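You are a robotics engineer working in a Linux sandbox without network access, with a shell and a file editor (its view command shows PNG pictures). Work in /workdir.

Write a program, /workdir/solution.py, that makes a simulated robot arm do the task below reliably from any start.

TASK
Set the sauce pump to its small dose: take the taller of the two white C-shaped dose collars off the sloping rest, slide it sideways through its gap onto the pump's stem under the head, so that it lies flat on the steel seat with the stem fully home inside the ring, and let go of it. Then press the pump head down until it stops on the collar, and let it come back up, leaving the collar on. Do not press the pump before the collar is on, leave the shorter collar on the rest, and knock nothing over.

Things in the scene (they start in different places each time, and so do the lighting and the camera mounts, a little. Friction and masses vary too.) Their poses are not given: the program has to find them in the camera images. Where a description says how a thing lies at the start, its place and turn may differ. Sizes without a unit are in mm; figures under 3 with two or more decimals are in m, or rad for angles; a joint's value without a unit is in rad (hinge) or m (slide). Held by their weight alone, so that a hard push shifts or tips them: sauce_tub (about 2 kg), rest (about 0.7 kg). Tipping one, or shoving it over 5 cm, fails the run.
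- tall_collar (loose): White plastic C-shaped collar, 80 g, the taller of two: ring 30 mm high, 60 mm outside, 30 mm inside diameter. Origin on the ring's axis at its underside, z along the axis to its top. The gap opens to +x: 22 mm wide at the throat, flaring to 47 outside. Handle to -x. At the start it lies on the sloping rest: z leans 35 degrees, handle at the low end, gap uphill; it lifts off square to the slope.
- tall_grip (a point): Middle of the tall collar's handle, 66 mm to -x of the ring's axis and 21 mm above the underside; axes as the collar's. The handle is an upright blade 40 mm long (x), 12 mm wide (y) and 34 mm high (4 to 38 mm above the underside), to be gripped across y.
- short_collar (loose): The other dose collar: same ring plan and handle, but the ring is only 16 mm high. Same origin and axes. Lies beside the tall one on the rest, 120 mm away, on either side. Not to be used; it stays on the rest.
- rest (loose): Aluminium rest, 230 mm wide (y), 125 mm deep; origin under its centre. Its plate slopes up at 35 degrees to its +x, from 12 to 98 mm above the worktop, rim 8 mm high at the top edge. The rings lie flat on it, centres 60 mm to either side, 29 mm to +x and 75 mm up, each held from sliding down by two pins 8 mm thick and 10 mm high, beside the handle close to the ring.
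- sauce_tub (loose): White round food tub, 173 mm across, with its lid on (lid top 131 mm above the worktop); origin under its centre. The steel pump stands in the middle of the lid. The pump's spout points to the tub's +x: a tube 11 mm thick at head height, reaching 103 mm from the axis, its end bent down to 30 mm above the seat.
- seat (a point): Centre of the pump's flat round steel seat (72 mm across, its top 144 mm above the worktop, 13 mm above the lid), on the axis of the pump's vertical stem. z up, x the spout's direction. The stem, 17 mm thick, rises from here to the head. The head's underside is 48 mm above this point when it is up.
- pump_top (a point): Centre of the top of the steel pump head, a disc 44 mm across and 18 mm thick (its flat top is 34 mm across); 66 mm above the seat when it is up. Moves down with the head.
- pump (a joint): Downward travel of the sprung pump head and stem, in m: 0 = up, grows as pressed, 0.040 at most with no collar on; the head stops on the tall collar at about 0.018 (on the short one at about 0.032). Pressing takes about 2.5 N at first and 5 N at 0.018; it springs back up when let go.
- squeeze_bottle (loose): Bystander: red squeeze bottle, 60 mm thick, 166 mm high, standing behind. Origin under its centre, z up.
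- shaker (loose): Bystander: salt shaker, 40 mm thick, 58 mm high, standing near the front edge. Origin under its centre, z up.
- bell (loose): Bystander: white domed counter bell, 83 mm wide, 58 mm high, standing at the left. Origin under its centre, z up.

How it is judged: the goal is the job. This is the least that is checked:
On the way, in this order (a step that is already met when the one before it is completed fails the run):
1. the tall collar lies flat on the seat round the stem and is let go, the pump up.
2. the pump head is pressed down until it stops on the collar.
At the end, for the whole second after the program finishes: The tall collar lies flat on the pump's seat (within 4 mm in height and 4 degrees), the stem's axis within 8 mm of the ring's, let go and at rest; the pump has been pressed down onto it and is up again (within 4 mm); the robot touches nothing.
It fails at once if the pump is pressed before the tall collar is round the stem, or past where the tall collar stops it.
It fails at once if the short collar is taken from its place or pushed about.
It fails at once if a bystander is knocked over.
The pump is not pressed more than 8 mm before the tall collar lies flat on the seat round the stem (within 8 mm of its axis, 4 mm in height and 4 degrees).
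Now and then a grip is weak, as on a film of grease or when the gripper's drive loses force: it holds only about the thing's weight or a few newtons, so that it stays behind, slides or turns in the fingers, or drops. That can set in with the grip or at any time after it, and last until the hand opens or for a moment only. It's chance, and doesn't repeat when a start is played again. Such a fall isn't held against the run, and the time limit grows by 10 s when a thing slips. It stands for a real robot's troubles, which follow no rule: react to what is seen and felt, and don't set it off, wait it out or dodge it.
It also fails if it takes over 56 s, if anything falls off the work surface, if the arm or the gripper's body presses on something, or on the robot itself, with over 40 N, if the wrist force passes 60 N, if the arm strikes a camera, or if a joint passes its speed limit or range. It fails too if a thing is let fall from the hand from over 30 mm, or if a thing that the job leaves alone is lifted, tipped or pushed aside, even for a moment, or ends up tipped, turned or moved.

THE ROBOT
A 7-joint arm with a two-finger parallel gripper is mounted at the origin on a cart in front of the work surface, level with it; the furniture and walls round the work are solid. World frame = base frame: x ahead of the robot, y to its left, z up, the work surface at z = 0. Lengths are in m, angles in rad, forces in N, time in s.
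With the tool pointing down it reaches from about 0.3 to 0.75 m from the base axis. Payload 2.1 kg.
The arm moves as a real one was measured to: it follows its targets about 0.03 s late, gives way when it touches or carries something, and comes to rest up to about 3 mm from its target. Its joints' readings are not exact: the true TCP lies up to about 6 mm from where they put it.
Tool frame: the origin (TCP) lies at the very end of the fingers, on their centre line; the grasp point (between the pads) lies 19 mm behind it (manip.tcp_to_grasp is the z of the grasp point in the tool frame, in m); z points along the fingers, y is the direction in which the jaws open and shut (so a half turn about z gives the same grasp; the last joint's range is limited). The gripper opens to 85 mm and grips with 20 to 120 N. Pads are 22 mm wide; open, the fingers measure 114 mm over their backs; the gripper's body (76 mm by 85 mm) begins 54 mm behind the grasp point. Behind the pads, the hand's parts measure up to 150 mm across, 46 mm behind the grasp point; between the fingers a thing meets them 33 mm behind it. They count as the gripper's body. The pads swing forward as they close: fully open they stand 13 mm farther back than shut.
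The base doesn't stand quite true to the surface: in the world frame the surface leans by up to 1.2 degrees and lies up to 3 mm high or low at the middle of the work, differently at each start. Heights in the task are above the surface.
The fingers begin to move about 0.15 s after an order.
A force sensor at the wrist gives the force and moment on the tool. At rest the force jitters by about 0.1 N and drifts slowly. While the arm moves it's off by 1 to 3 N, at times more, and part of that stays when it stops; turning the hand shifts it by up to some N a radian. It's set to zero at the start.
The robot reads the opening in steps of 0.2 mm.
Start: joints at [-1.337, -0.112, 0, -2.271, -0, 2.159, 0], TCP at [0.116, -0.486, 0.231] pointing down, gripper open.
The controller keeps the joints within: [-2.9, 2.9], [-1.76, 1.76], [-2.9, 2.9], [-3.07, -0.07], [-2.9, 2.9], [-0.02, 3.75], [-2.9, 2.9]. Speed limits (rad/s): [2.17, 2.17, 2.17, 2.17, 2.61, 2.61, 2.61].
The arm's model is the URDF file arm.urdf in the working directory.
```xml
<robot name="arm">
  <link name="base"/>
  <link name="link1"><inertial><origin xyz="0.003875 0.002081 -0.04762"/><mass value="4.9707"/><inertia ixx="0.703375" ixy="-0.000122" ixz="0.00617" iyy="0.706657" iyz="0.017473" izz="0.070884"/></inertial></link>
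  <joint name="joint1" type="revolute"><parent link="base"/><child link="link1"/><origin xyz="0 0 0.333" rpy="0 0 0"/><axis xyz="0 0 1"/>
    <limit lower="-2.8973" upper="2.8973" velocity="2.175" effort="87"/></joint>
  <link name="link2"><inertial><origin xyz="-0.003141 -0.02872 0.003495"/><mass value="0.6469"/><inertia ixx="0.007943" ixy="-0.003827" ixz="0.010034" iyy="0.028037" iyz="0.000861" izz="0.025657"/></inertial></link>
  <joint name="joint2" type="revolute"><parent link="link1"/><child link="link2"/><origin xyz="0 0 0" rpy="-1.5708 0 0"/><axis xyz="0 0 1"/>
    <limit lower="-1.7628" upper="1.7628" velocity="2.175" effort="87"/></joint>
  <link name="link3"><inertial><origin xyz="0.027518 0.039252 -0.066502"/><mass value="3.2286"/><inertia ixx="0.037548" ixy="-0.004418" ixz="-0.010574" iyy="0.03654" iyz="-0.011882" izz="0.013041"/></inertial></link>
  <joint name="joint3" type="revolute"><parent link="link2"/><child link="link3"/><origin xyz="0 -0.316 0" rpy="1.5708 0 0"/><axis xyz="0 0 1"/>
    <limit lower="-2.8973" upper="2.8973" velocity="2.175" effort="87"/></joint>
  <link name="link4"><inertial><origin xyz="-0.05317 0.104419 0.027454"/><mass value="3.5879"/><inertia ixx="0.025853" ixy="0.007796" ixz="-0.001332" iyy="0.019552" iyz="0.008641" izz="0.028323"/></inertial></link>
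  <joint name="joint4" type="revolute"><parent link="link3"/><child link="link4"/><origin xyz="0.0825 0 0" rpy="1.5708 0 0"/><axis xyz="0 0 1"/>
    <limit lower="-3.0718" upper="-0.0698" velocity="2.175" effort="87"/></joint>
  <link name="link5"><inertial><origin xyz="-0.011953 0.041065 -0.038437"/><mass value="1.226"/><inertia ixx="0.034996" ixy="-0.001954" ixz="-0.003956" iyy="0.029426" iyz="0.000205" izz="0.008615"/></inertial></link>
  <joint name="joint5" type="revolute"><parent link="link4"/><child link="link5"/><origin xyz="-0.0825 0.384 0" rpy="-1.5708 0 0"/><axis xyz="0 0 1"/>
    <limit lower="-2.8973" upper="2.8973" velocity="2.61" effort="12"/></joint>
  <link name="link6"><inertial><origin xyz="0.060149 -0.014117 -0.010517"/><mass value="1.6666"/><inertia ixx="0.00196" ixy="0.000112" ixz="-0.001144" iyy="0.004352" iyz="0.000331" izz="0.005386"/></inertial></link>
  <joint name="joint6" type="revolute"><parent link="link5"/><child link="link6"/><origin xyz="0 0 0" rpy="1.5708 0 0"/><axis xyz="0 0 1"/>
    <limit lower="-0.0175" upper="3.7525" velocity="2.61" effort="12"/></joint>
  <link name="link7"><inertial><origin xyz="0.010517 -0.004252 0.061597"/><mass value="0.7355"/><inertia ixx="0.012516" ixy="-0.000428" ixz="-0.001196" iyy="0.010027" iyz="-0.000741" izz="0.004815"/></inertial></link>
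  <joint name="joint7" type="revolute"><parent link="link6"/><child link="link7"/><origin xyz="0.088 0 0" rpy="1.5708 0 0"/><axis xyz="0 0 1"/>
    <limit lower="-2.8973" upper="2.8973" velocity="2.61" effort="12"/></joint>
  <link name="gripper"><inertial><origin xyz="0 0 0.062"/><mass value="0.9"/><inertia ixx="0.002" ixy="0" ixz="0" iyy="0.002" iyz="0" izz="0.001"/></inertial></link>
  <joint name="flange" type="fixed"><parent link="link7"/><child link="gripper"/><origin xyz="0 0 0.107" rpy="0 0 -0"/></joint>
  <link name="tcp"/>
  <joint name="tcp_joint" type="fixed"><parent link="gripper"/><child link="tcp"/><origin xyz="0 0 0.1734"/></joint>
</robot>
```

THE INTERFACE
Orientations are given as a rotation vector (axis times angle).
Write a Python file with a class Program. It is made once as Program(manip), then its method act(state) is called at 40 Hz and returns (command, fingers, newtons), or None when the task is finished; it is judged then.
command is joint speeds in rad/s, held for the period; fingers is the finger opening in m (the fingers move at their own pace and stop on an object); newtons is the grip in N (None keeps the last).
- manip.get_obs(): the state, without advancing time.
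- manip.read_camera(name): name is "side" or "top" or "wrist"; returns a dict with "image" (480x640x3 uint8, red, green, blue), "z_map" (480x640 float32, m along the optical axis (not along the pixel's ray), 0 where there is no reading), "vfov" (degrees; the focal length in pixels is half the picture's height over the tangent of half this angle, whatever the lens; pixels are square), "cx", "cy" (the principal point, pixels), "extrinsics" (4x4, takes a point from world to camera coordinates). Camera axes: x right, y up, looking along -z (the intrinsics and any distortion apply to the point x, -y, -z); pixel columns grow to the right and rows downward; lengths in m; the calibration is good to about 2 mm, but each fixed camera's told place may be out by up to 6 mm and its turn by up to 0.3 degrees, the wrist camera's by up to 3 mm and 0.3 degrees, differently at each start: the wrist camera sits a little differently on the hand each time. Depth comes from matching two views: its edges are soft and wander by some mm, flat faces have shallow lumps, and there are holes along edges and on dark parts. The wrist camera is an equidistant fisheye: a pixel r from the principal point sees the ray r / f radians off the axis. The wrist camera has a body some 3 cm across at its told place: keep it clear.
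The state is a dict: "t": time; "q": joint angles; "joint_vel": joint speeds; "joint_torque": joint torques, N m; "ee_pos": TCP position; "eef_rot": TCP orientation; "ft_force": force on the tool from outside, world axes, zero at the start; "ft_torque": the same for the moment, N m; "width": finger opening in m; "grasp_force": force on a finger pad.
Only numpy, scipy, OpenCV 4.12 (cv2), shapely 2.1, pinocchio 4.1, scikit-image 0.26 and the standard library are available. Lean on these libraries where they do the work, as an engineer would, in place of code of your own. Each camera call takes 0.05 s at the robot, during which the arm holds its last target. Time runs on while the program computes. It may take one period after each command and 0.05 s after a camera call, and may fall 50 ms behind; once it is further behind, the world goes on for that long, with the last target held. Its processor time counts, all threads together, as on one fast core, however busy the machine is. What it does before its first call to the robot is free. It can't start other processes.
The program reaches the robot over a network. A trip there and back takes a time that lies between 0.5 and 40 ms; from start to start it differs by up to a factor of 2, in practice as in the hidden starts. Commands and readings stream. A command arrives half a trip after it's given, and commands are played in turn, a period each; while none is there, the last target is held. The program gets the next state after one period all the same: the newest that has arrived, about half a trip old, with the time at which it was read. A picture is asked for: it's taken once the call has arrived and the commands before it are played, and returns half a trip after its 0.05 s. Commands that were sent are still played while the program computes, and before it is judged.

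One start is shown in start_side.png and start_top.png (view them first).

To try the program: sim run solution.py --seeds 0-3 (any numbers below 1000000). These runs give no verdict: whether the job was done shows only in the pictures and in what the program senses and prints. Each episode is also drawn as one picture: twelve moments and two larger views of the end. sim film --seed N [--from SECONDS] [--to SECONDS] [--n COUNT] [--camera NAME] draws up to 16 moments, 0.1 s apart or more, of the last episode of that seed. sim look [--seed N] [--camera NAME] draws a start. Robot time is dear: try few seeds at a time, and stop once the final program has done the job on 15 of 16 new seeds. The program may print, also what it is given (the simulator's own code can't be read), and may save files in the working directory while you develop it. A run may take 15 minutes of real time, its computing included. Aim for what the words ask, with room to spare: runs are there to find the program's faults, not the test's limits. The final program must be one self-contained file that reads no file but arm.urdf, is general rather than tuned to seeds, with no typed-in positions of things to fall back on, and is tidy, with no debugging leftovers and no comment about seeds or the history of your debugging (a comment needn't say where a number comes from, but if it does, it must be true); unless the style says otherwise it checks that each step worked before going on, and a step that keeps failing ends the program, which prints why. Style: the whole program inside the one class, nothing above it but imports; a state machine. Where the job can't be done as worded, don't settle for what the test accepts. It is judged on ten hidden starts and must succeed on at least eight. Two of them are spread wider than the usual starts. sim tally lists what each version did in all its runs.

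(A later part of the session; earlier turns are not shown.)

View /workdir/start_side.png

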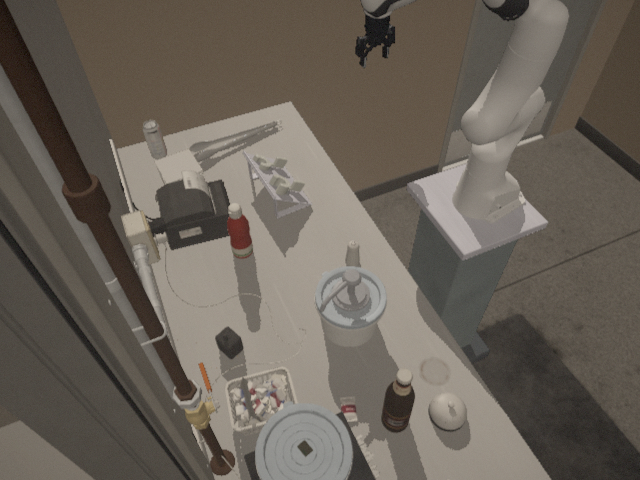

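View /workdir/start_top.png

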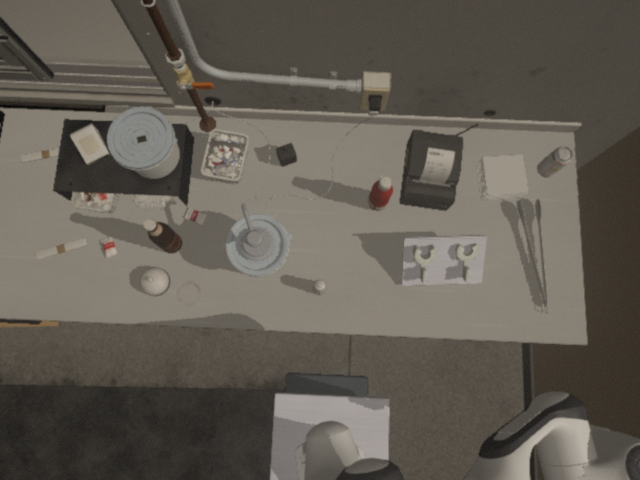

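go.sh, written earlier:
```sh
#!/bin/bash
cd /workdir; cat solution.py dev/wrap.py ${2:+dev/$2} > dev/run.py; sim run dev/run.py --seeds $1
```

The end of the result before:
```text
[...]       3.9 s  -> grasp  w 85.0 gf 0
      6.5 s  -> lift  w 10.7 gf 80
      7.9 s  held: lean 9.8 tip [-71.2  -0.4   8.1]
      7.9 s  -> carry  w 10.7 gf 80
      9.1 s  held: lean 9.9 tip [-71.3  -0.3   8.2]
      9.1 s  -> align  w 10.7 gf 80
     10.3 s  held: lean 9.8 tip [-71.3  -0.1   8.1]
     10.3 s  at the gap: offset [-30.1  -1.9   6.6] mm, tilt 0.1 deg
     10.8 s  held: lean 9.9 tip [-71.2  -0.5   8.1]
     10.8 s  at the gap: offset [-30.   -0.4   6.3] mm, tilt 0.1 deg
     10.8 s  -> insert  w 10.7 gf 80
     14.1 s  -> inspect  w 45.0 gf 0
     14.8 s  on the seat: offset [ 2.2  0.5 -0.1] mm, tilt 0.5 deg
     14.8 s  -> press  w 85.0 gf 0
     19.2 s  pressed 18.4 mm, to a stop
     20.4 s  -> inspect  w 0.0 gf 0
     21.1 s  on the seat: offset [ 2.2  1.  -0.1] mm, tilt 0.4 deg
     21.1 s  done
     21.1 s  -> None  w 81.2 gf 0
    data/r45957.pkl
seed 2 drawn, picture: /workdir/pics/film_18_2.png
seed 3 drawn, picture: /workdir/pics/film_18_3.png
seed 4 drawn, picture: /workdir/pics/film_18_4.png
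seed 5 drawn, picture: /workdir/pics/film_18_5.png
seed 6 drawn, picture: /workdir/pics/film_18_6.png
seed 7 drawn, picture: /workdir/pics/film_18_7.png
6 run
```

```bash
cd /workdir/dev; python3 tr.py 45957 17.6 19.5 2 | cut -c1-150;  python3 tr.py 676 19.8 20.6 2 | cut -c1-150; cat > t3.py <<'E'
from off import *
import cv2
m,p=new();sh,log=pickle.load(open(f'data/r{sys.argv[1]}.pkl','rb'))
def L(i):
    n,s,st,im,z,k,h=sh[i];m.d={n:dict(k,image=im,z_map=z)};p.obs=st;p.held=h;return p.look(n)
p.map_worktop(L(0)['points']);print(p.find_tub_and_rest(),p.seat);p.target=p.obs['q']
if __name__=='__main__':
  Q=p.postures([p.pump_view()]);print(Q,p.clearance(p.target),p.clearance(Q[0]))
  print(np.array([p.clearance(q) for q in np.linspace(p.target,Q[0],25)]))
  cv2.imwrite('pics/a.png',cv2.resize(np.vstack([(p.heights*600).clip(0,255),p.bare*255.])[::-1,::-1],None,fx=3,fy=3,interpolation=0))
E
python3 t3.py 77316
```

View /workdir/pics/a.png

```text
17.60 press cmd [556.06 176.42 213.08] err [ 0.77 -1.16  2.16] F [-0.19 -1.14  0.06] M [-0.04 -0.04 -0.  ] w 0.0 0
17.65 press cmd [556.07 176.44 212.18] err [ 0.82 -1.12  1.96] F [ 0.22 -1.25 -0.24] M [-0.04 -0.05 -0.  ] w 0.0 0
17.70 press cmd [556.09 176.46 211.28] err [ 0.9  -1.14  1.9 ] F [ 0.07 -1.16 -0.4 ] M [-0.04 -0.05  0.01] w 0.0 0
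17.75 press cmd [556.1  176.47 210.38] err [ 0.9  -1.07  1.88] F [ 0.23 -0.78 -0.03] M [-0.03 -0.03 -0.  ] w 0.0 0
17.80 press cmd [556.12 176.49 209.48] err [ 0.86 -1.05  2.11] F [-0.97 -1.07  2.  ] M [-0.11  0.21 -0.  ] w 0.0 1
17.85 press cmd [556.13 176.5  208.58] err [ 0.88 -1.09  2.92] F [-1.21 -1.03  1.94] M [-0.11  0.22  0.  ] w 0.0 1
17.90 press cmd [556.14 176.52 207.68] err [ 0.84 -1.11  3.63] F [-0.55 -0.86  2.57] M [-0.11  0.14  0.  ] w 0.0 1
17.95 press cmd [556.16 176.53 206.78] err [ 0.81 -1.12  4.  ] F [-0.3  -0.86  2.97] M [-0.09  0.11 -0.01] w 0.0 1
18.00 press cmd [556.17 176.55 205.88] err [ 0.81 -1.12  4.06] F [-0.06 -1.27  3.73] M [-0.1   0.11  0.  ] w 0.0 1
18.05 press cmd [556.18 176.56 204.98] err [ 0.83 -1.11  3.8 ] F [-0.07 -1.37  3.59] M [-0.09  0.14 -0.  ] w 0.0 1
18.10 press cmd [556.2  176.58 204.08] err [ 0.84 -1.15  3.56] F [-0.56 -1.11  2.52] M [-0.11  0.17  0.  ] w 0.0 2
18.15 press cmd [556.21 176.6  203.18] err [ 0.82 -1.13  3.42] F [-1.39 -0.98  2.98] M [-0.12  0.2  -0.  ] w 0.0 2
18.20 press cmd [556.22 176.61 202.28] err [ 0.79 -1.1   3.51] F [-0.68 -1.65  3.29] M [-0.12  0.2  -0.  ] w 0.0 2
18.25 press cmd [556.24 176.63 201.38] err [ 0.78 -1.13  3.69] F [-0.53 -1.7   3.47] M [-0.13  0.2  -0.  ] w 0.0 2
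18.30 press cmd [556.25 176.64 200.48] err [ 0.74 -1.17  3.86] F [-0.93 -1.67  3.55] M [-0.12  0.2  -0.01] w 0.0 2
18.35 press cmd [556.26 176.66 199.58] err [ 0.76 -1.13  4.03] F [-1.2  -1.21  3.71] M [-0.13  0.2   0.01] w 0.0 2
18.40 press cmd [556.28 176.67 198.68] err [ 0.73 -1.11  4.05] F [-1.05 -1.39  3.98] M [-0.12  0.21 -0.  ] w 0.0 2
18.45 press cmd [556.29 176.69 197.78] err [ 0.75 -1.13  4.07] F [-1.49 -1.57  3.85] M [-0.12  0.23  0.  ] w 0.0 2
18.50 press cmd [556.31 176.7  196.88] err [ 0.7  -1.13  3.99] F [-0.91 -1.38  4.  ] M [-0.12  0.25  0.  ] w 0.0 2
18.55 press cmd [556.32 176.72 195.98] err [ 0.73 -1.14  4.04] F [-1.4  -1.57  4.17] M [-0.13  0.26  0.  ] w 0.0 2
18.60 press cmd [556.33 176.74 195.08] err [ 0.75 -1.15  4.1 ] F [-1.15 -1.79  3.59] M [-0.14  0.27 -0.  ] w 0.0 2
18.65 press cmd [556.35 176.75 194.18] err [ 0.71 -1.12  4.18] F [-0.74 -0.98  3.94] M [-0.14  0.28  0.  ] w 0.0 2
18.70 press cmd [556.36 176.77 193.28] err [ 0.71 -1.14  4.27] F [-1.57 -1.2   4.21] M [-0.14  0.29  0.  ] w 0.0 2
18.75 press cmd [556.37 176.78 192.38] err [ 0.7  -1.13  4.35] F [-1.07 -1.78  4.41] M [-0.14  0.3  -0.  ] w 0.0 2
18.80 press cmd [556.39 176.8  191.48] err [ 0.7  -1.12  4.42] F [-0.61 -1.03  4.57] M [-0.14  0.31  0.01] w 0.0 2
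18.85 press cmd [556.4  176.81 190.58] err [ 0.67 -1.12  4.42] F [-0.43 -1.46  5.18] M [-0.15  0.31  0.01] w 0.0 2
18.90 press cmd [556.41 176.83 189.68] err [ 0.69 -1.16  4.48] F [-1.77 -1.56  4.8 ] M [-0.15  0.33 -0.  ] w 0.0 2
18.95 press cmd [556.41 176.83 189.68] err [ 0.75 -1.11  4.21] F [-3.68 -2.51  5.93] M [-0.36  0.89 -0.  ] w 0.0 2
19.00 press cmd [556.41 176.83 189.68] err [ 0.68 -1.12  4.18] F [-2.77 -2.41  6.33] M [-0.28  0.61  0.01] w 0.0 3
19.05 press cmd [556.41 176.83 189.68] err [ 0.66 -1.14  4.17] F [-2.79 -2.25  7.17] M [-0.28  0.64  0.01] w 0.0 4
19.10 press cmd [556.41 176.83 189.68] err [ 0.68 -1.12  4.2 ] F [-2.21 -2.77  7.23] M [-0.3   0.63  0.  ] w 0.0 4
19.15 press cmd [556.41 176.83 189.68] err [ 0.68 -1.13  4.19] F [-2.35 -2.45  6.78] M [-0.3   0.62  0.  ] w 0.0 3
19.20 press cmd [556.41 176.83 189.68] err [ 0.71 -1.13  4.18] F [-2.36 -2.23  6.95] M [-0.29  0.63  0.01] w 0.0 4
19.25 press cmd [556.42 176.82 189.91] err [ 0.68 -1.14  3.96] F [-2.42 -2.44  7.3 ] M [-0.29  0.64  0.01] w 0.0 4
19.30 press cmd [556.43 176.79 190.59] err [ 0.66 -1.12  3.26] F [-2.37 -2.36  7.03] M [-0.28  0.63  0.  ] w 0.0 4
19.35 press cmd [556.46 176.75 191.7 ] err [ 0.65 -1.1   2.18] F [-2.25 -2.08  5.91] M [-0.27  0.55  0.01] w 0.0 3
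19.40 press cmd [556.49 176.69 193.21] err [ 0.64 -1.03  0.74] F [-1.84 -2.25  4.07] M [-0.24  0.46  0.  ] w 0.0 2
19.45 press cmd [556.53 176.62 195.06] err [ 0.71 -0.88 -0.82] F [-2.97 -2.58  3.64] M [-0.34  0.73  0.01] w 0.0 2
19.50 press cmd [556.57 176.54 197.2 ] err [ 0.67 -0.79 -2.09] F [-3.17 -2.48  2.61] M [-0.39  0.69  0.  ] w 0.0 2
19.82 press cmd [472.59 240.8  196.65] err [ 0.56 -0.2   4.04] F [-1.4   1.28  3.99] M [-0.06  0.19  0.01] w 0.0 2
19.87 press cmd [472.58 240.8  195.75] err [ 0.57 -0.19  4.07] F [-1.06  0.59  4.26] M [-0.06  0.22 -0.  ] w 0.0 2
19.92 press cmd [472.57 240.79 194.85] err [ 0.53 -0.17  4.1 ] F [-1.15  0.79  4.61] M [-0.06  0.22  0.01] w 0.0 2
19.97 press cmd [472.55 240.79 193.95] err [ 0.56 -0.2   4.17] F [-1.31  0.99  4.32] M [-0.06  0.23 -0.  ] w 0.0 2
20.02 press cmd [472.54 240.79 193.05] err [ 0.54 -0.17  4.23] F [-0.7   0.59  3.93] M [-0.09  0.23 -0.  ] w 0.0 2
20.07 press cmd [472.53 240.78 192.15] err [ 0.57 -0.21  4.31] F [-0.96  0.53  4.64] M [-0.09  0.23 -0.  ] w 0.0 2
20.12 press cmd [472.51 240.78 191.25] err [ 0.56 -0.2   4.39] F [-1.28  1.05  4.66] M [-0.08  0.24 -0.  ] w 0.0 2
20.17 press cmd [472.5  240.78 190.35] err [ 0.54 -0.18  4.43] F [-0.65  0.93  5.37] M [-0.08  0.25  0.  ] w 0.0 2
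20.22 press cmd [472.49 240.78 189.45] err [ 0.55 -0.16  4.48] F [-0.71  1.05  5.17] M [-0.09  0.26 -0.  ] w 0.0 2
20.27 press cmd [472.49 240.78 189.45] err [ 0.66 -0.18  4.22] F [-3.05 -0.19  5.99] M [-0.34  0.88 -0.01] w 0.0 2
20.32 press cmd [472.49 240.78 189.45] err [ 0.58 -0.21  4.17] F [-2.32  0.01  8.04] M [-0.25  0.59  0.01] w 0.0 4
20.37 press cmd [472.49 240.78 189.45] err [ 0.54 -0.24  4.13] F [-2.26  0.1   8.21] M [-0.26  0.6  -0.  ] w 0.0 4
20.42 press cmd [472.49 240.78 189.45] err [ 0.56 -0.19  4.13] F [-2.43  0.16  7.84] M [-0.26  0.6  -0.  ] w 0.0 4
20.47 press cmd [472.49 240.78 189.45] err [ 0.57 -0.18  4.14] F [-2.31  0.39  8.2 ] M [-0.25  0.59  0.  ] w 0.0 4
20.52 press cmd [472.49 240.78 189.45] err [ 0.54 -0.2   4.12] F [-2.24  0.16  8.11] M [-0.25  0.6   0.  ] w 0.0 4
20.57 press cmd [472.5  240.78 189.69] err [ 0.58 -0.24  3.88] F [-2.2   0.14  7.98] M [-0.25  0.58 -0.  ] w 0.0 4
True [0.58 0.1  0.14]
[array([ 0.06, -0.12, -0.  , -2.25,  0.  ,  2.15,  2.41]), array([ 0.06, -0.12,  0.  , -2.25,  0.  ,  2.15,  2.41]), array([ 0.12, -0.12, -0.05, -2.25, -0.01,  2.15,  2.42]), array([-0.04, -0.12,  0.1 , -2.25,  0.02,  2.15,  2.4 ]), array([-0.7 , -0.16,  0.74, -2.25,  0.13,  2.15,  2.32])] 0.24377018882897272 0.11662915449138977
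[ 0.24  0.24 -0.19 -0.19 -0.19 -0.26 -0.24 -0.2   0.23  0.23  0.24  0.22  0.17  0.13  0.13  0.13  0.15  0.15  0.15  0.15  0.16  0.18  0.23  0.18  0.12]
[ WARN:0@1.192] global loadsave.cpp:1063 imwrite_ Unsupported depth image for selected encoder is fallbacked to CV_8U.
```

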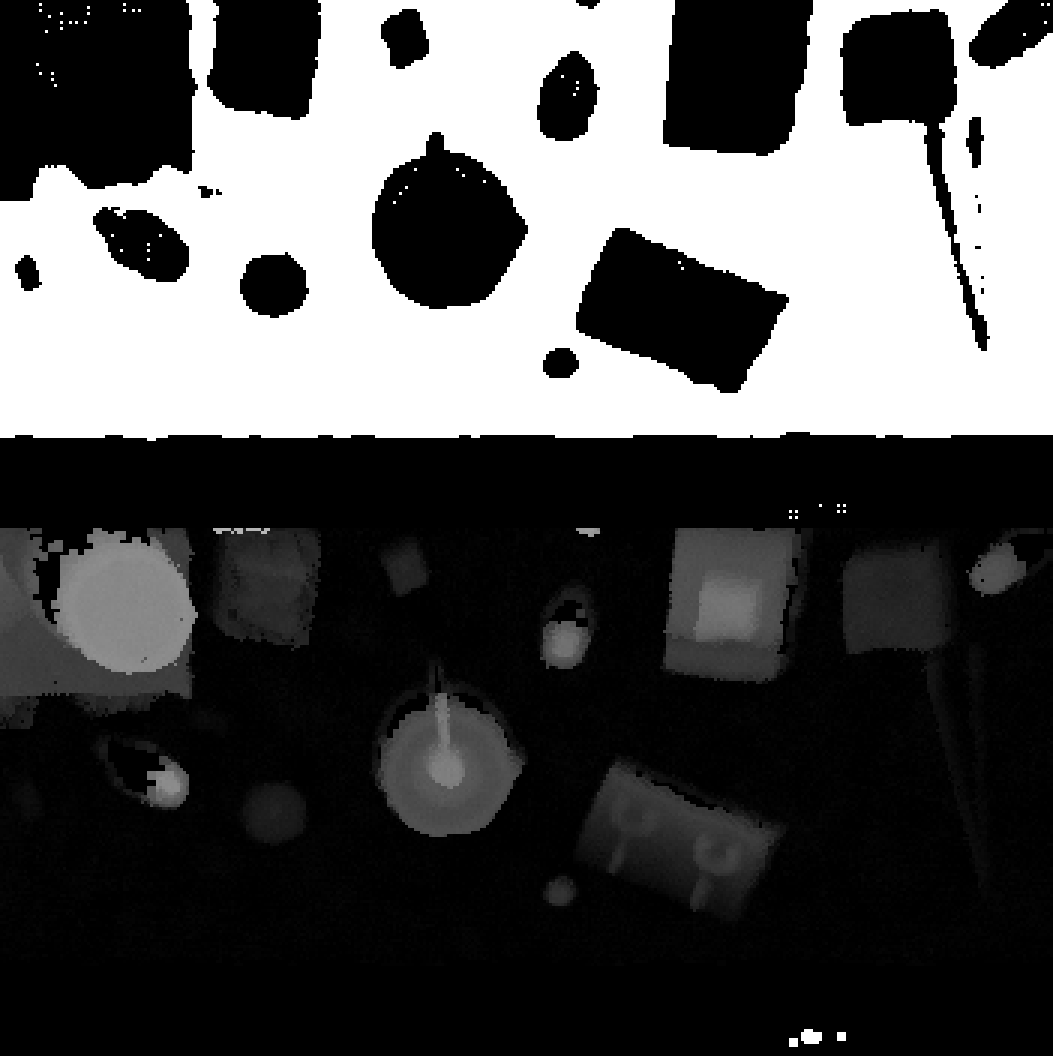

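```bash
cd /workdir; PYTHONPATH=dev python3 - <<'E'
from ed import Ed
e=Ed('solution.py')
e.between("        self.heights = np.where(heights > -1","        self.skyline =",'''        heights = np.where(heights > -1, heights, cv2.dilate(heights, np.ones((3, 3))))
        self.bare = cv2.medianBlur((abs(heights) < 0.012).astype(np.uint8), 5)
        worktop = cv2.fillConvexPoly(np.zeros_like(self.bare), cv2.convexHull(cv2.findNonZero(self.bare)), 1)
        self.heights = heights.clip(0) * worktop
''')
e.rep("self.bare.astype(np.uint8)","self.bare")
e.s=e.s.replace('self.obs["ft_force"]','self.force')
e.rep("        self.obs = state\n","        self.obs = state\n        self.forces.append(state[\"ft_force\"])\n        self.force = np.median(self.forces, axis=0)\n")
e.rep("        self.rays = {}\n","        self.rays = {}\n        self.forces = deque(maxlen=3)\n")
e.rep("import cv2\n","from collections import deque\n\nimport cv2\n")
e.rep("0.007, 0.018, 13)","0.007, 0.018, 11)")
e.save()
E
cd dev; sed -i 's/p.target=q0;/p.target=q0;p.force=np.zeros(3);/' t2.py; python3 t3.py 77316 2>&1| tail -2
cat > inj.tmpl <<'E'


_B2 = Program
class Program(_B2):
    def act(s, st):
        r=super().act(st)
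        if r is None: return r
        if not hasattr(s,'_t0') and s.state==STATE: s._t0=st['t']+DELAY
        if hasattr(s,'_t0') and st['t']>=s._t0 and not hasattr(s,'_end'):
            if st['t']>s._t0+DUR or s.fingers>0: s._end=1
            else: return r[0],WIDTH,20
        return r
E
cat > inj.sh <<'E'
#!/bin/bash
# seeds state delay duration width
cd /workdir/dev; sed "s/STATE/'$2'/; s/DELAY/$3/; s/DUR/$4/; s/WIDTH/$5/" inj.tmpl > inj.py; ./go.sh $1 inj.py | grep -v ' head \['
E
chmod +x inj.sh; ./inj.sh 3 carry 0.3 30 0.0118;  ./inj.sh 8 carry 0.4 0.3 0.02
```

```text
[array([ 0.06, -0.12, -0.  , -2.25,  0.  ,  2.15,  2.41]), array([ 0.06, -0.12,  0.  , -2.25,  0.  ,  2.15,  2.41]), array([ 0.12, -0.12, -0.05, -2.25, -0.01,  2.15,  2.42]), array([-0.04, -0.12,  0.1 , -2.25,  0.02,  2.15,  2.4 ]), array([-0.7 , -0.16,  0.74, -2.25,  0.13,  2.15,  2.32])] 0.24377018882897272 0.11662915449138977
[0.24 0.24 0.24 0.24 0.24 0.24 0.24 0.24 0.23 0.23 0.24 0.22 0.17 0.13 0.13 0.13 0.15 0.15 0.15 0.15 0.16 0.18 0.23 0.18 0.12]
seed 3: ran (23.52 s, 0.43 s of it while the program computed)
  peaks (forces smoothed over 0.04 s; joint_speed as a share of its limit): {'wrist_N': 13.04, 'joint_speed': 0.76}
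  printed:
      0.0 s  -> survey  w 85.4 gf 0
      0.0 s  -> view_pump  w 85.4 gf 0
      2.7 s  -> view_rest  w 85.0 gf 0
      3.9 s  fit 0.87 0.00
      3.9 s  -> grasp  w 85.0 gf 0
      4.9 s  fit 0.84 0.00
      7.0 s  -> lift  w 10.7 gf 80
      8.3 s  fit 0.88 0.00
      8.3 s  held: lean 9.7 tip [-70.    0.5   8.2]
      8.3 s  -> carry  w 10.7 gf 79
      9.7 s  fit 0.89 0.00
      9.7 s  held: lean 9.7 tip [-70.   -0.5   8.2]
      9.7 s  -> align  w 11.8 gf 10
     10.9 s  fit 0.86 0.00
     10.9 s  held: lean 9.7 tip [-70.1  -1.2   8.2]
     10.9 s  at the gap: offset [-30.   -1.3   7.1] mm, tilt 0.2 deg
     11.4 s  fit 0.86 0.00
     11.4 s  held: lean 9.8 tip [-70.   -0.4   8.3]
     11.4 s  at the gap: offset [-30.4  -0.1   6.8] mm, tilt 0.3 deg
     11.4 s  -> insert  w 11.8 gf 10
     14.8 s  -> inspect  w 45.0 gf 0
     15.5 s  fit 0.47 0.00
     15.5 s  on the seat: offset [ 2.3 -0.4  0.1] mm, tilt 0.3 deg
     15.5 s  -> press  w 85.0 gf 0
     20.2 s  pressed 19.9 mm, to a stop
     21.5 s  -> inspect  w 0.0 gf 0
     22.2 s  fit 0.49 0.02
     22.2 s  on the seat: offset [ 1.  -1.1  0.1] mm, tilt 0.3 deg
     22.2 s  done
     22.2 s  -> None  w 77.9 gf 0
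    data/r55051.pkl
seed 3 drawn, picture: /workdir/pics/film_19_3.png
1 run
seed 8: ran (31.19 s, 0.85 s of it while the program computed)
  peaks (forces smoothed over 0.04 s; joint_speed as a share of its limit): {'wrist_N': 13.36, 'joint_speed': 0.68}
  printed:
      0.0 s  -> survey  w 85.4 gf 0
      0.0 s  -> view_pump  w 85.4 gf 0
      3.0 s  -> view_rest  w 85.0 gf 0
      4.8 s  fit 0.86 0.00
      4.8 s  -> grasp  w 85.0 gf 0
      5.4 s  fit 0.88 0.00
      7.4 s  -> lift  w 10.7 gf 79
      8.7 s  fit 0.88 0.00
      8.7 s  held: lean 10.1 tip [-70.9  -0.3   8.2]
      8.7 s  -> carry  w 10.7 gf 79
     10.3 s  the collar has left the hand
     10.3 s  -> search  w 0.0 gf 0
     11.4 s  fit 0.90 0.00
     11.4 s  found the collar at [ 0.646 -0.077 -0.001], up [-0.   -0.01  1.  ]
     11.4 s  -> grasp  w 85.0 gf 0
     13.0 s  fit 0.86 0.01
     14.9 s  -> lift  w 10.7 gf 80
     16.3 s  fit 0.89 0.00
     16.3 s  held: lean 10.0 tip [-71.   -0.2   8.5]
     16.3 s  -> carry  w 10.7 gf 80
     17.4 s  fit 0.88 0.00
     17.4 s  held: lean 9.9 tip [-71.   -0.5   8.2]
     17.4 s  -> align  w 10.7 gf 80
     18.6 s  fit 0.86 0.00
     18.6 s  held: lean 9.9 tip [-71.   -0.9   8.4]
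     18.6 s  at the gap: offset [-29.7  -1.8   6.4] mm, tilt 0.4 deg
     19.1 s  fit 0.86 0.00
     19.1 s  held: lean 9.9 tip [-71.   -0.7   8.4]
     19.1 s  at the gap: offset [-30.5  -0.4   6.1] mm, tilt 0.0 deg
     19.1 s  -> insert  w 10.7 gf 80
     22.5 s  -> inspect  w 45.0 gf 0
     23.2 s  fit 0.48 0.00
     23.2 s  on the seat: offset [ 1.3 -1.4  0. ] mm, tilt 0.2 deg
     23.2 s  -> press  w 85.0 gf 0
     27.9 s  pressed 19.0 mm, to a stop
     29.1 s  -> inspect  w 0.0 gf 0
     29.8 s  fit 0.46 0.01
     29.8 s  on the seat: offset [ 2.3 -1.7  0. ] mm, tilt 0.1 deg
     29.8 s  done
     29.8 s  -> None  w 81.2 gf 0
    data/r28955.pkl
seed 8 drawn, picture: /workdir/pics/film_20_8.png
1 run
```

```bash
cd /workdir/dev; ./inj.sh 9-10 carry 0.1 1.0 0.01197 | grep -v -e 'at the gap'
```

```text
seed 9: ran (12.74 s, 1.5 s of it while the program computed)
  peaks (forces smoothed over 0.04 s; joint_speed as a share of its limit): {'wrist_N': 37.37, 'joint_speed': 0.76}
  printed:
      0.0 s  -> survey  w 85.4 gf 0
      0.0 s  -> view_pump  w 85.4 gf 0
      3.5 s  -> view_rest  w 85.0 gf 0
      4.7 s  fit 0.85 0.00
      4.7 s  -> grasp  w 85.0 gf 0
      5.3 s  fit 0.84 0.01
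      7.2 s  -> lift  w 10.7 gf 80
      8.6 s  fit 0.88 0.00
      8.6 s  held: lean 9.7 tip [-70.4   0.    7.9]
      8.6 s  -> carry  w 10.7 gf 80
      9.8 s  fit 0.00 0.84
      9.8 s  fit 0.09 0.12
      9.8 s  the collar sits badly in the fingers
      9.8 s  -> set_down  w 12.0 gf 1
     11.4 s  giving up: the hand met something on its way in step 'set_down'
     11.4 s  -> None  w 10.7 gf 80
    data/r55575.pkl
seed 10: ran (21.56 s, 3.56 s of it while the program computed)
  peaks (forces smoothed over 0.04 s; joint_speed as a share of its limit): {'wrist_N': 7.76, 'joint_speed': 0.75}
  printed:
      0.0 s  -> survey  w 85.4 gf 0
      0.0 s  -> view_pump  w 85.4 gf 0
      4.6 s  -> view_rest  w 85.0 gf 0
      5.9 s  fit 0.85 0.00
      5.9 s  -> grasp  w 85.0 gf 0
      6.6 s  fit 0.85 0.00
      8.6 s  -> lift  w 10.9 gf 78
      9.9 s  fit 0.88 0.00
      9.9 s  held: lean 9.9 tip [-70.5  -0.3   8.2]
      9.9 s  -> carry  w 10.9 gf 78
     11.2 s  fit 0.08 0.79
     11.2 s  fit 0.75 0.00
     11.2 s  held: lean -69.8 tip [-55.1   0.9  26.7]
     11.2 s  the collar sits badly in the fingers
     11.2 s  -> set_down  w 10.7 gf 79
     13.1 s  fit 0.69 0.00
     13.1 s  held: lean -73.9 tip [-55.7  -0.7  28.5]
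     17.8 s  -> search  w 45.0 gf 0
     19.0 s  fit 0.33 0.15
     19.0 s  fit 0.53 0.01
     19.0 s  found the collar at [ 0.972 -0.167  0.031], up [-0.05 -0.89 -0.45]
     19.0 s  giving up: no way to get there in step 'tip_flat'
     19.0 s  -> None  w 85.0 gf 0
    data/r60284.pkl
seed 9 drawn, picture: /workdir/pics/film_22_9.png
seed 10 drawn, picture: /workdir/pics/film_22_10.png
2 run
```

```bash
cd /workdir/dev; cat > sh.py <<'E'
from off import *
import cv2
sh,log=pickle.load(open(f'data/r{sys.argv[1]}.pkl','rb'))
print([(i,s[1],round(s[2]['t'],1)) for i,s in enumerate(sh)])
rows=[]
for i in map(int,sys.argv[2:]):
    z=sh[i][4];h=cv2.applyColorMap(np.clip((z-.05)/.35*255,0,255).astype('u1'),cv2.COLORMAP_TURBO);h[z==0]=0
    rows.append(np.hstack([sh[i][3][...,::-1],h]))
if rows:cv2.imwrite('pics/a.png',np.vstack(rows))
E
python3 sh.py 55575 -1; cp ../pics/a.png ../pics/b.png; python3 sh.py 60284 -3 -2 -1; python3 tr.py 60284 13 17.8 6 | cut -c1-160; python3 tr.py 55575 9.8 11.5 4 | cut -c1-160; cd ..; sim film --seed 9 --from 8.8 --to 11.6 --n 12;  sim film --seed 10 --from 13 --to 19 --n 12
```

View /workdir/pics/a.png

View /workdir/pics/b.png

```text
[(0, 'survey', 0.0), (1, 'survey', 0.0), (2, 'view_pump', 3.5), (3, 'view_rest', 4.7), (4, 'grasp', 5.3), (5, 'lift', 8.6), (6, 'carry', 9.8)]
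[(0, 'survey', 0.0), (1, 'survey', 0.0), (2, 'view_pump', 4.6), (3, 'view_rest', 5.9), (4, 'grasp', 6.6), (5, 'lift', 9.9), (6, 'carry', 11.2), (7, 'set_down', 13.1), (8, 'search', 19.0)]
13.02 set_down cmd [640.5   58.66 105.59] err [ 0.61 -2.83 -2.76] F [ 0.21 -0.08 -1.41] M [-1.    0.04  0.01] w 10.7 82
13.22 set_down cmd [640.5   58.66 104.2 ] err [1.18 0.15 1.35] F [ 0.01  0.44 -0.02] M [-0.9   0.02  0.  ] w 10.7 82
13.38 set_down cmd [640.5   58.66  90.08] err [-0.35 -0.61  9.65] F [-0.89  1.24  1.9 ] M [-0.83  0.05  0.01] w 10.7 82
13.53 set_down cmd [640.5   58.66  84.91] err [-0.56 -1.08 -3.39] F [ 0.12  0.49 -2.11] M [-1.03  0.04  0.  ] w 10.7 82
13.68 set_down cmd [640.49  58.66  84.16] err [ 1.14 -0.82 -1.52] F [-0.25  0.3  -0.48] M [-0.92 -0.03 -0.01] w 10.7 82
13.82 set_down cmd [640.43  58.72  79.66] err [ 0.71 -0.47  3.67] F [-0.01 -0.55 -0.44] M [-0.88  0.01  0.01] w 10.7 82
13.97 set_down cmd [640.37  58.77  75.16] err [-0.33 -0.93  0.81] F [-0.63  0.44 -0.78] M [-0.94  0.03  0.01] w 10.7 82
14.12 set_down cmd [640.31  58.83  70.66] err [-0.08 -0.64  1.88] F [-0.12  0.02  0.77] M [-0.78  0.05  0.02] w 10.7 82
14.28 set_down cmd [640.21  53.84  66.91] err [0.22 4.03 4.46] F [-0.77  2.41  6.83] M [0.54 0.33 0.09] w 10.7 82
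14.43 set_down cmd [640.09  46.34  67.09] err [1.53 4.95 4.2 ] F [-0.69  1.4   5.35] M [ 0.33  0.07 -0.03] w 10.7 83
14.57 set_down cmd [639.97  38.84  66.52] err [1.47 4.22 4.51] F [0.24 1.26 7.02] M [ 0.58  0.1  -0.01] w 10.7 83
14.72 set_down cmd [639.85  31.34  66.26] err [1.74 5.27 4.72] F [0.   1.75 7.42] M [ 0.61  0.09 -0.02] w 10.7 83
14.88 set_down cmd [639.72  23.84  65.48] err [1.73 5.15 5.35] F [0.4  1.15 7.77] M [ 0.67  0.1  -0.02] w 10.7 83
15.03 set_down cmd [639.6   16.34  66.39] err [1.87 5.14 4.49] F [0.73 1.8  6.24] M [ 0.5   0.06 -0.04] w 10.7 83
15.18 set_down cmd [639.48   8.84  60.51] err [-0.03  3.    5.46] F [-0.13  0.02  1.19] M [-0.8   0.02 -0.01] w 11.8 8
15.32 set_down cmd [639.36   1.35  53.7 ] err [-0.24  3.24  3.52] F [-1.34  0.81  4.21] M [0.27 0.31 0.13] w 11.5 27
15.47 set_down cmd [639.23  -6.15  50.77] err [1.02 4.54 4.16] F [0.08 1.63 4.93] M [0.33 0.09 0.  ] w 11.5 27
15.62 set_down cmd [639.11 -13.65  47.94] err [0.95 4.19 4.56] F [-0.27  0.7   5.4 ] M [ 0.28  0.07 -0.02] w 11.5 27
15.78 set_down cmd [638.99 -21.15  45.82] err [0.89 4.15 3.52] F [-0.18  0.85  4.67] M [ 0.26  0.1  -0.01] w 11.5 27
15.93 set_down cmd [638.87 -28.65  42.21] err [1.01 4.45 4.85] F [0.58 0.89 4.97] M [ 0.27  0.09 -0.01] w 11.5 27
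16.07 set_down cmd [638.74 -36.15  39.66] err [0.93 4.31 3.44] F [0.32 0.58 5.29] M [ 0.22  0.11 -0.01] w 11.5 27
16.23 set_down cmd [638.62 -43.65  36.02] err [0.98 4.57 4.56] F [0.41 0.7  5.17] M [ 0.26  0.09 -0.02] w 11.5 26
16.38 set_down cmd [638.5  -51.15  32.5 ] err [0.92 4.67 4.23] F [-0.17  1.4   4.58] M [ 0.26  0.12 -0.  ] w 11.5 26
16.52 set_down cmd [638.38 -58.64  28.31] err [0.91 4.74 4.34] F [-0.02  1.21  4.32] M [ 0.22  0.1  -0.01] w 11.5 26
16.68 set_down cmd [638.36 -59.89  27.6 ] err [0.85 0.1  1.59] F [-0.27  0.32  4.47] M [ 0.1   0.09 -0.02] w 11.5 26
16.82 set_down cmd [638.36 -59.89  27.6 ] err [1.08 0.15 1.69] F [-0.37 -0.28  4.01] M [-0.3   0.17  0.08] w 11.5 26
16.98 set_down cmd [638.36 -59.89  27.6 ] err [0.64 0.09 0.92] F [ 0.05 -0.33  0.39] M [-0.82  0.01  0.  ] w 23.7 0
17.12 set_down cmd [638.36 -59.89  27.6 ] err [0.38 0.11 0.29] F [-0.47  0.21  0.31] M [-0.81 -0.01  0.01] w 44.5 0
17.27 set_down cmd [638.35 -60.    27.85] err [0.41 0.2  0.07] F [-0.32  0.31  0.25] M [-0.81  0.    0.01] w 45.0 0
17.43 set_down cmd [638.28 -64.52  38.77] err [ 1.44  3.46 -9.04] F [ 1.15  0.38 -0.41] M [-0.81  0.01  0.  ] w 45.0 0
17.57 set_down cmd [638.14 -72.81  58.76] err [  2.41   4.22 -10.93] F [ 1.84  0.62 -1.3 ] M [-0.8  -0.01 -0.  ] w 45.0 0
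17.73 set_down cmd [638.04 -79.13  74.03] err [ 1.74  1.05 -2.15] F [-1.23 -0.7   2.03] M [-0.8  -0.01 -0.01] w 45.0 0
9.82 set_down cmd [415.1   26.07 183.74] err [ 0.01 -0.11 -0.48] F [-1.02 -1.66 -0.81] M [ 0.27 -0.32 -0.01] w 12.0 1
10.23 set_down cmd [415.1   26.07 196.06] err [  0.94  -0.01 -11.84] F [-1.31 -0.48 -3.19] M [ 0.38 -0.31 -0.03] w 11.5 23
10.33 set_down cmd [415.1   26.07 214.52] err [  2.8   -0.69 -17.9 ] F [-0.09 -1.36 -4.97] M [ 0.38 -0.37 -0.02] w 11.5 22
10.43 set_down cmd [415.1   26.07 223.16] err [ 2.89 -1.29 -2.77] F [-0.78 -1.95  1.67] M [ 0.24 -0.33 -0.01] w 11.5 22
10.53 set_down cmd [417.38  22.13 222.73] err [-1.24  2.96  7.91] F [-2.19 -0.88  2.63] M [ 0.27 -0.07 -0.07] w 11.5 22
10.63 set_down cmd [423.64  10.24 219.87] err [-5.92 11.09  3.97] F [-1.79  1.12 -2.84] M [ 0.62 -0.11 -0.09] w 11.5 22
10.73 set_down cmd [432.36  -9.62 211.38] err [-5.75 15.86  5.64] F [ 0.31  0.52 -1.2 ] M [ 0.54 -0.28 -0.05] w 11.5 22
10.83 set_down cmd [441.46 -37.03 195.58] err [-6.04 17.8  13.28] F [-0.12 -0.62  1.03] M [ 0.33 -0.19 -0.03] w 11.5 22
10.93 set_down cmd [448.59 -70.77 173.87] err [-4.71 21.05 17.86] F [ 0.1  -1.54  2.18] M [ 0.3  -0.21 -0.01] w 11.5 22
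11.03 set_down cmd [ 451.69 -108.55  149.53] err [-1.44 23.27 16.28] F [-0.48  1.54 -2.01] M [ 0.28 -0.27 -0.01] w 11.5 22
11.13 set_down cmd [ 449.87 -147.2   125.07] err [ 2.02 21.93 13.86] F [-0.7  -1.19 -0.04] M [ 0.14 -0.26  0.01] w 11.5 22
11.23 set_down cmd [ 443.74 -183.24  101.14] err [ 3.95 18.28 13.93] F [ 1.45 -1.9  -2.81] M [-0.   -0.2   0.01] w 11.5 22
11.33 set_down cmd [ 435.26 -213.56   77.9 ] err [ 4.01 13.96 14.41] F [-0.93 -3.2  -1.65] M [-0.08 -0.08  0.02] w 11.5 22
11.43 None cmd [ 428.89 -231.08   61.99] err [ 7.38  3.21 18.02] F [-0.28  3.04 37.48] M [ 1.2   0.4  -0.14] w 10.7 80
picture: /workdir/pics/part_0_9.png
picture: /workdir/pics/part_1_10.png
```

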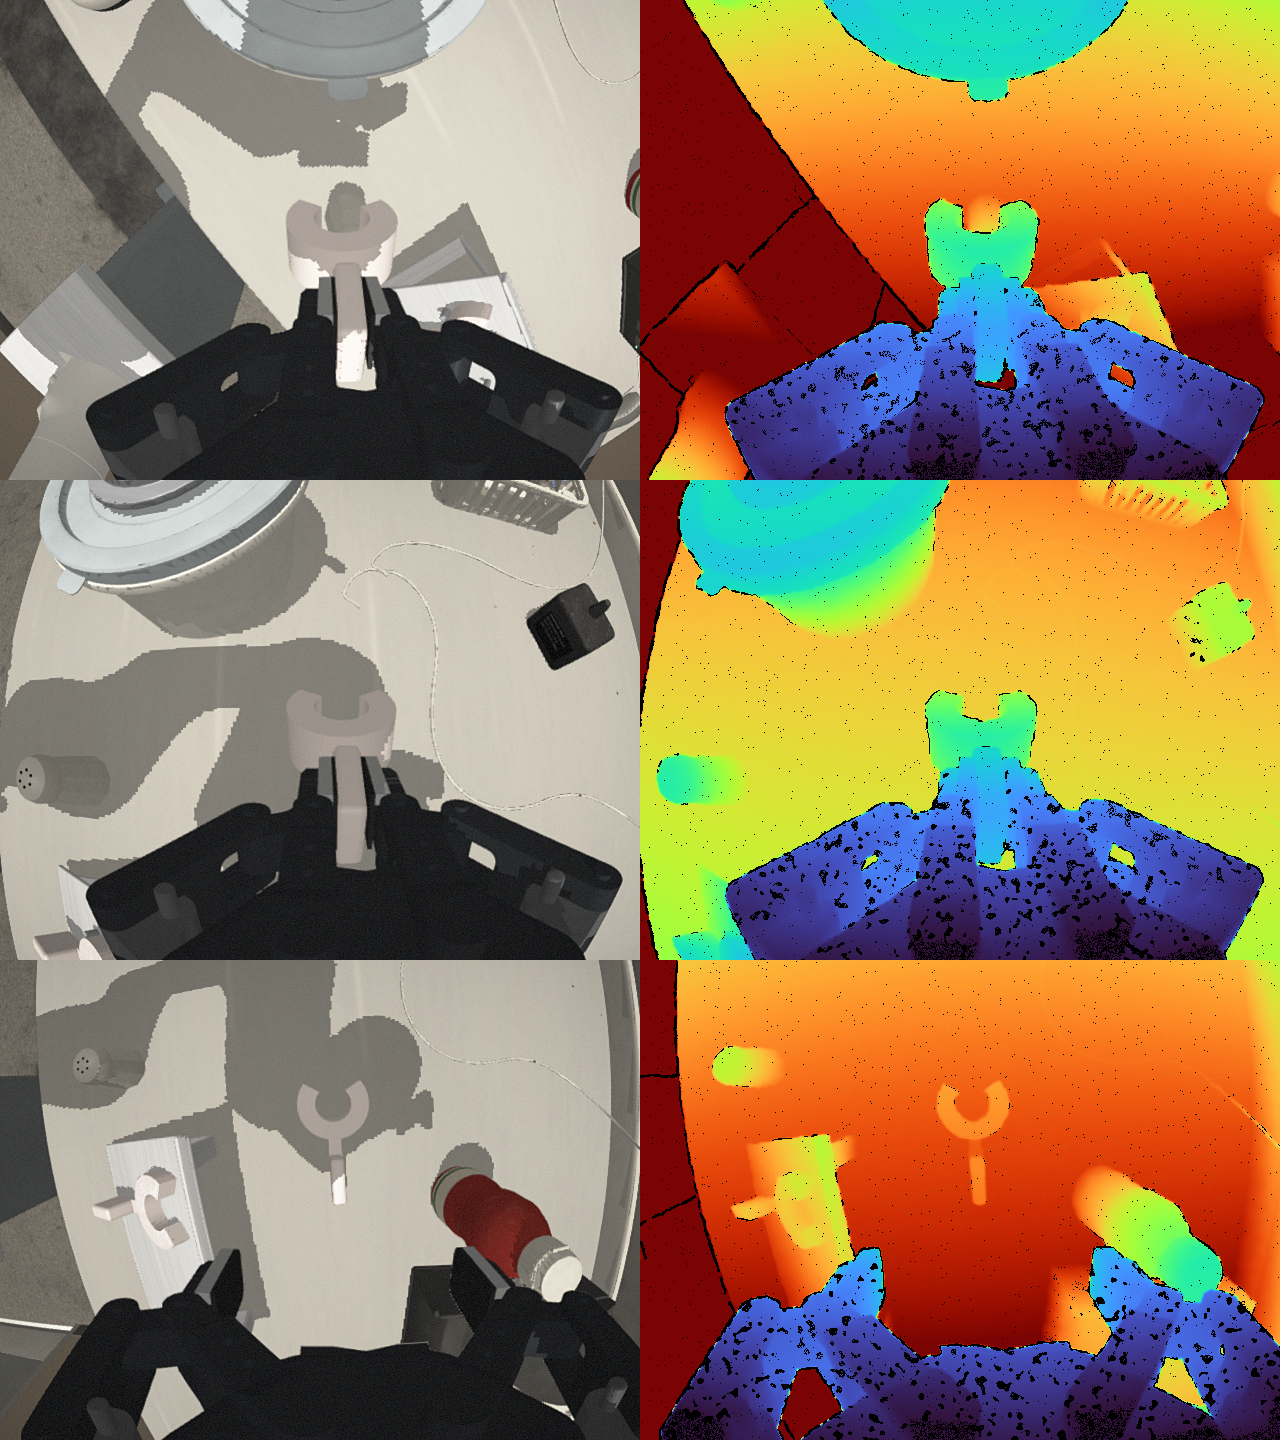

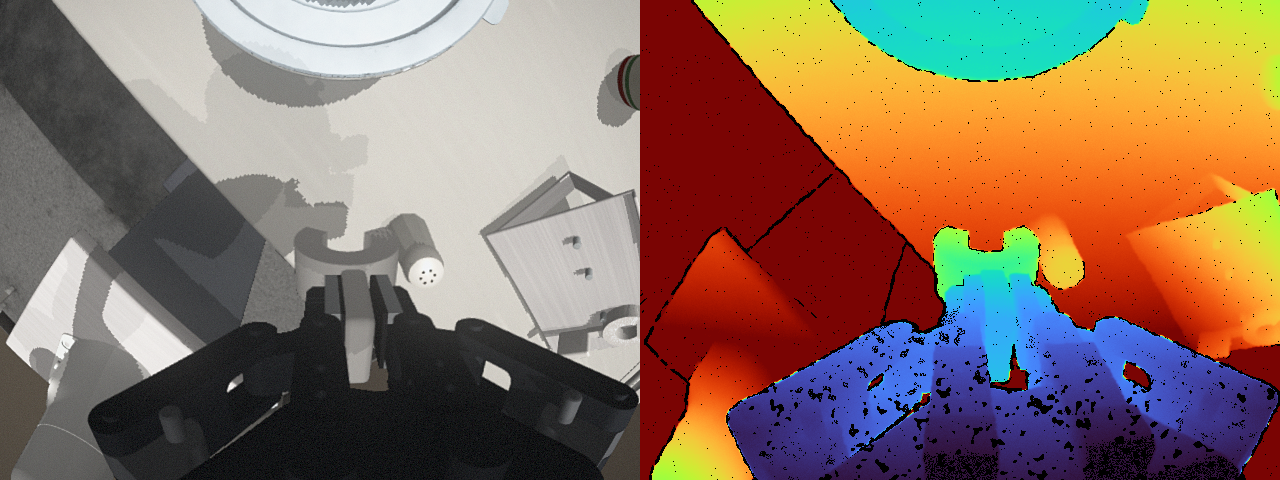

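```bash
cd /workdir; PYTHONPATH=dev python3 - <<'E'
from ed import Ed
e=Ed('solution.py')
e.between("    def measure_hold","    def check_hold",'''    def turned(self, angle, slide=0.0):
        """The held pose after the collar has swung its ring down about the pads and slid out."""
        pivot = self.pose(self.into(self.held, np.array([0, 0, self.manip.tcp_to_grasp])))
        return self.held @ pivot @ self.pose((0, 0, 0), 0, angle) @ self.pose((slide, 0, 0)) @ np.linalg.inv(pivot)

    def measure_hold(self, view):
        """Update the collar's pose in the hand; if it is not recognised, take it to be hanging."""
        tool = self.tool()
        x, y, z = self.into(tool, view["points"]).T
        hand = (abs(x) < 0.03) & (abs(y) > 0.005) & (z < 0.003)
        view = dict(view, points=view["points"][~hand & (abs(y) < 0.04)])
        collar = self.fit_collar(view, [tool @ self.held], hidden=0.4)
        if collar is None:
            guesses = [tool @ self.turned(angle, slide)
                       for angle in np.radians(np.arange(-48, 121, 12)) for slide in (0, 0.012)]
            collar = self.fit_collar(view, guesses, hidden=0.75)
        if collar is None:
            self.held = self.turned(np.arctan2(self.collar[2, 0], self.collar[2, 2]) + np.radians(80))
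        else:
            self.held = np.linalg.inv(tool) @ collar
        self.collar = tool @ self.held
        self.report(f"held: lean {np.degrees(self.lean()):.1f} tip {np.round(np.linalg.inv(self.held)[:3, 3] * 1e3, 1)}")

''')
e.rep('''        if self.measure_hold(view) and np.radians(-15) < self.lean() < self.LEAN + np.radians(6):
            tips = self.into(self.held, np.zeros(3))
            if tips[0] < -0.055 and tips[2] > 0:
                return None
''','''        self.measure_hold(view)
        tips = self.into(self.held, np.zeros(3))
        if np.radians(-15) < self.lean() < self.LEAN + np.radians(6) and tips[0] < -0.055 and tips[2] > 0:
            return None
''')
e.rep('''        view = yield from self.steady_look()
        self.measure_hold(view)
        if not self.holding():
            return "search"
        self.newtons = self.LIGHT_FORCE
''','''        view = yield from self.steady_look()
        if not self.holding():
            return "search"
        self.measure_hold(view)
''')
e.rep('''        yield from self.push_down(0.014, 0.03, 3)

''','''        self.fingers, self.newtons = self.EASED, self.LIGHT_FORCE
        yield from self.push_down(0.014, 0.03, 3)

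''')
e.rep("OPEN, AJAR, SHUT = 0.085, 0.045, 0.0","OPEN, AJAR, EASED, SHUT = 0.085, 0.045, 0.0114, 0.0")
e.rep('''        hang[2, 3] = 0.035 - self.apply(hang, self.skin)[:, 2].min()
''','''        hang[2, 3] = 0.125 - (hang @ np.linalg.inv(self.held) @ (0, 0, self.manip.tcp_to_grasp, 1))[2]
''')
e.rep("self.heights = heights.clip(0) * worktop","self.heights = heights.clip(0) * self.worktop")
e.rep("        worktop = cv2.fill","        self.worktop = cv2.fill")
e.between("        new &= (level","            ground =",'''        new &= (level[:, 2] > 0.008) & (self.into(self.tool(), points)[:, 2] > 0.01)
        new &= (cv2.erode(self.worktop, np.ones((3, 3)), borderValue=0)[self.cells(level)] > 0)
        occupied = np.zeros(self.MAP_SHAPE, np.uint8)
        occupied[self.cells(level[new])] = 1
        labels = cv2.connectedComponents(cv2.dilate(occupied, np.ones((5, 5))))[1][self.cells(level)] * new
        sizes = np.bincount(labels)[1:]
        for label in np.argsort(-sizes)[:3]:
            cluster = points[labels == label + 1]
            if len(cluster) < 100:
                break
''')
e.rep('''            if collar is not None:
                return collar
''','''            if collar is not None and np.mean(abs(self.collar_distance(self.into(collar, cluster))) < 0.004) > 0.5:
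                return collar
''')
e.save()
E
cd dev; cat > t4.py <<'E'
from t3 import *
p.calibrate_wrist_camera(L(1));p.locate_pump(L(2));p.locate_collars(L(3))
for i in map(int,sys.argv[2:]):
    v=L(i);t=time.time()
    if sh[i][1]=='search':
        c=p.find_stray(v);print(c)
    else:
        p.collar=p.tool()@p.held;p.measure_hold(v)
    print('cpu',time.time()-t)
E
python3 t4.py 55575 5 6; python3 t4.py 60284 6 7 8; python3 t4.py 28955 7
```

```text
True [0.54 0.16 0.14]
  3.5 s  head [-18.1   3.1   3.6  20.2] 0.92
  4.7 s  fit 0.85 0.00
  8.6 s  fit 0.87 0.00
  8.6 s  held: lean 9.7 tip [-70.4   0.6   7.8]
cpu 0.018640518188476562
  9.8 s  fit 0.11 0.58
  9.8 s  fit 0.61 0.00
  9.8 s  held: lean -81.0 tip [-59.    0.9  32. ]
cpu 0.723522424697876
True [0.55 0.24 0.14]
  4.6 s  head [-12.8  -4.4  -3.2  20.2] 0.91
  5.9 s  fit 0.85 0.00
 11.2 s  fit 0.06 0.71
 11.2 s  fit 0.75 0.00
 11.2 s  held: lean -69.8 tip [-55.    0.9  26.7]
cpu 0.5944936275482178
 13.1 s  fit 0.70 0.00
 13.1 s  held: lean -73.9 tip [-55.7   0.9  28.5]
cpu 0.015135526657104492
None
cpu 0.019138813018798828
True [0.56 0.26 0.14]
  3.0 s  head [-11.4   3.2  -1.2  20.2] 0.91
  4.8 s  fit 0.86 0.00
 11.4 s  fit 0.90 0.00
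[[ 1.   -0.07  0.    0.65]
 [ 0.07  1.    0.01 -0.08]
 [-0.   -0.01  1.   -0.  ]
 [ 0.    0.    0.    1.  ]]
cpu 0.5650074481964111
```

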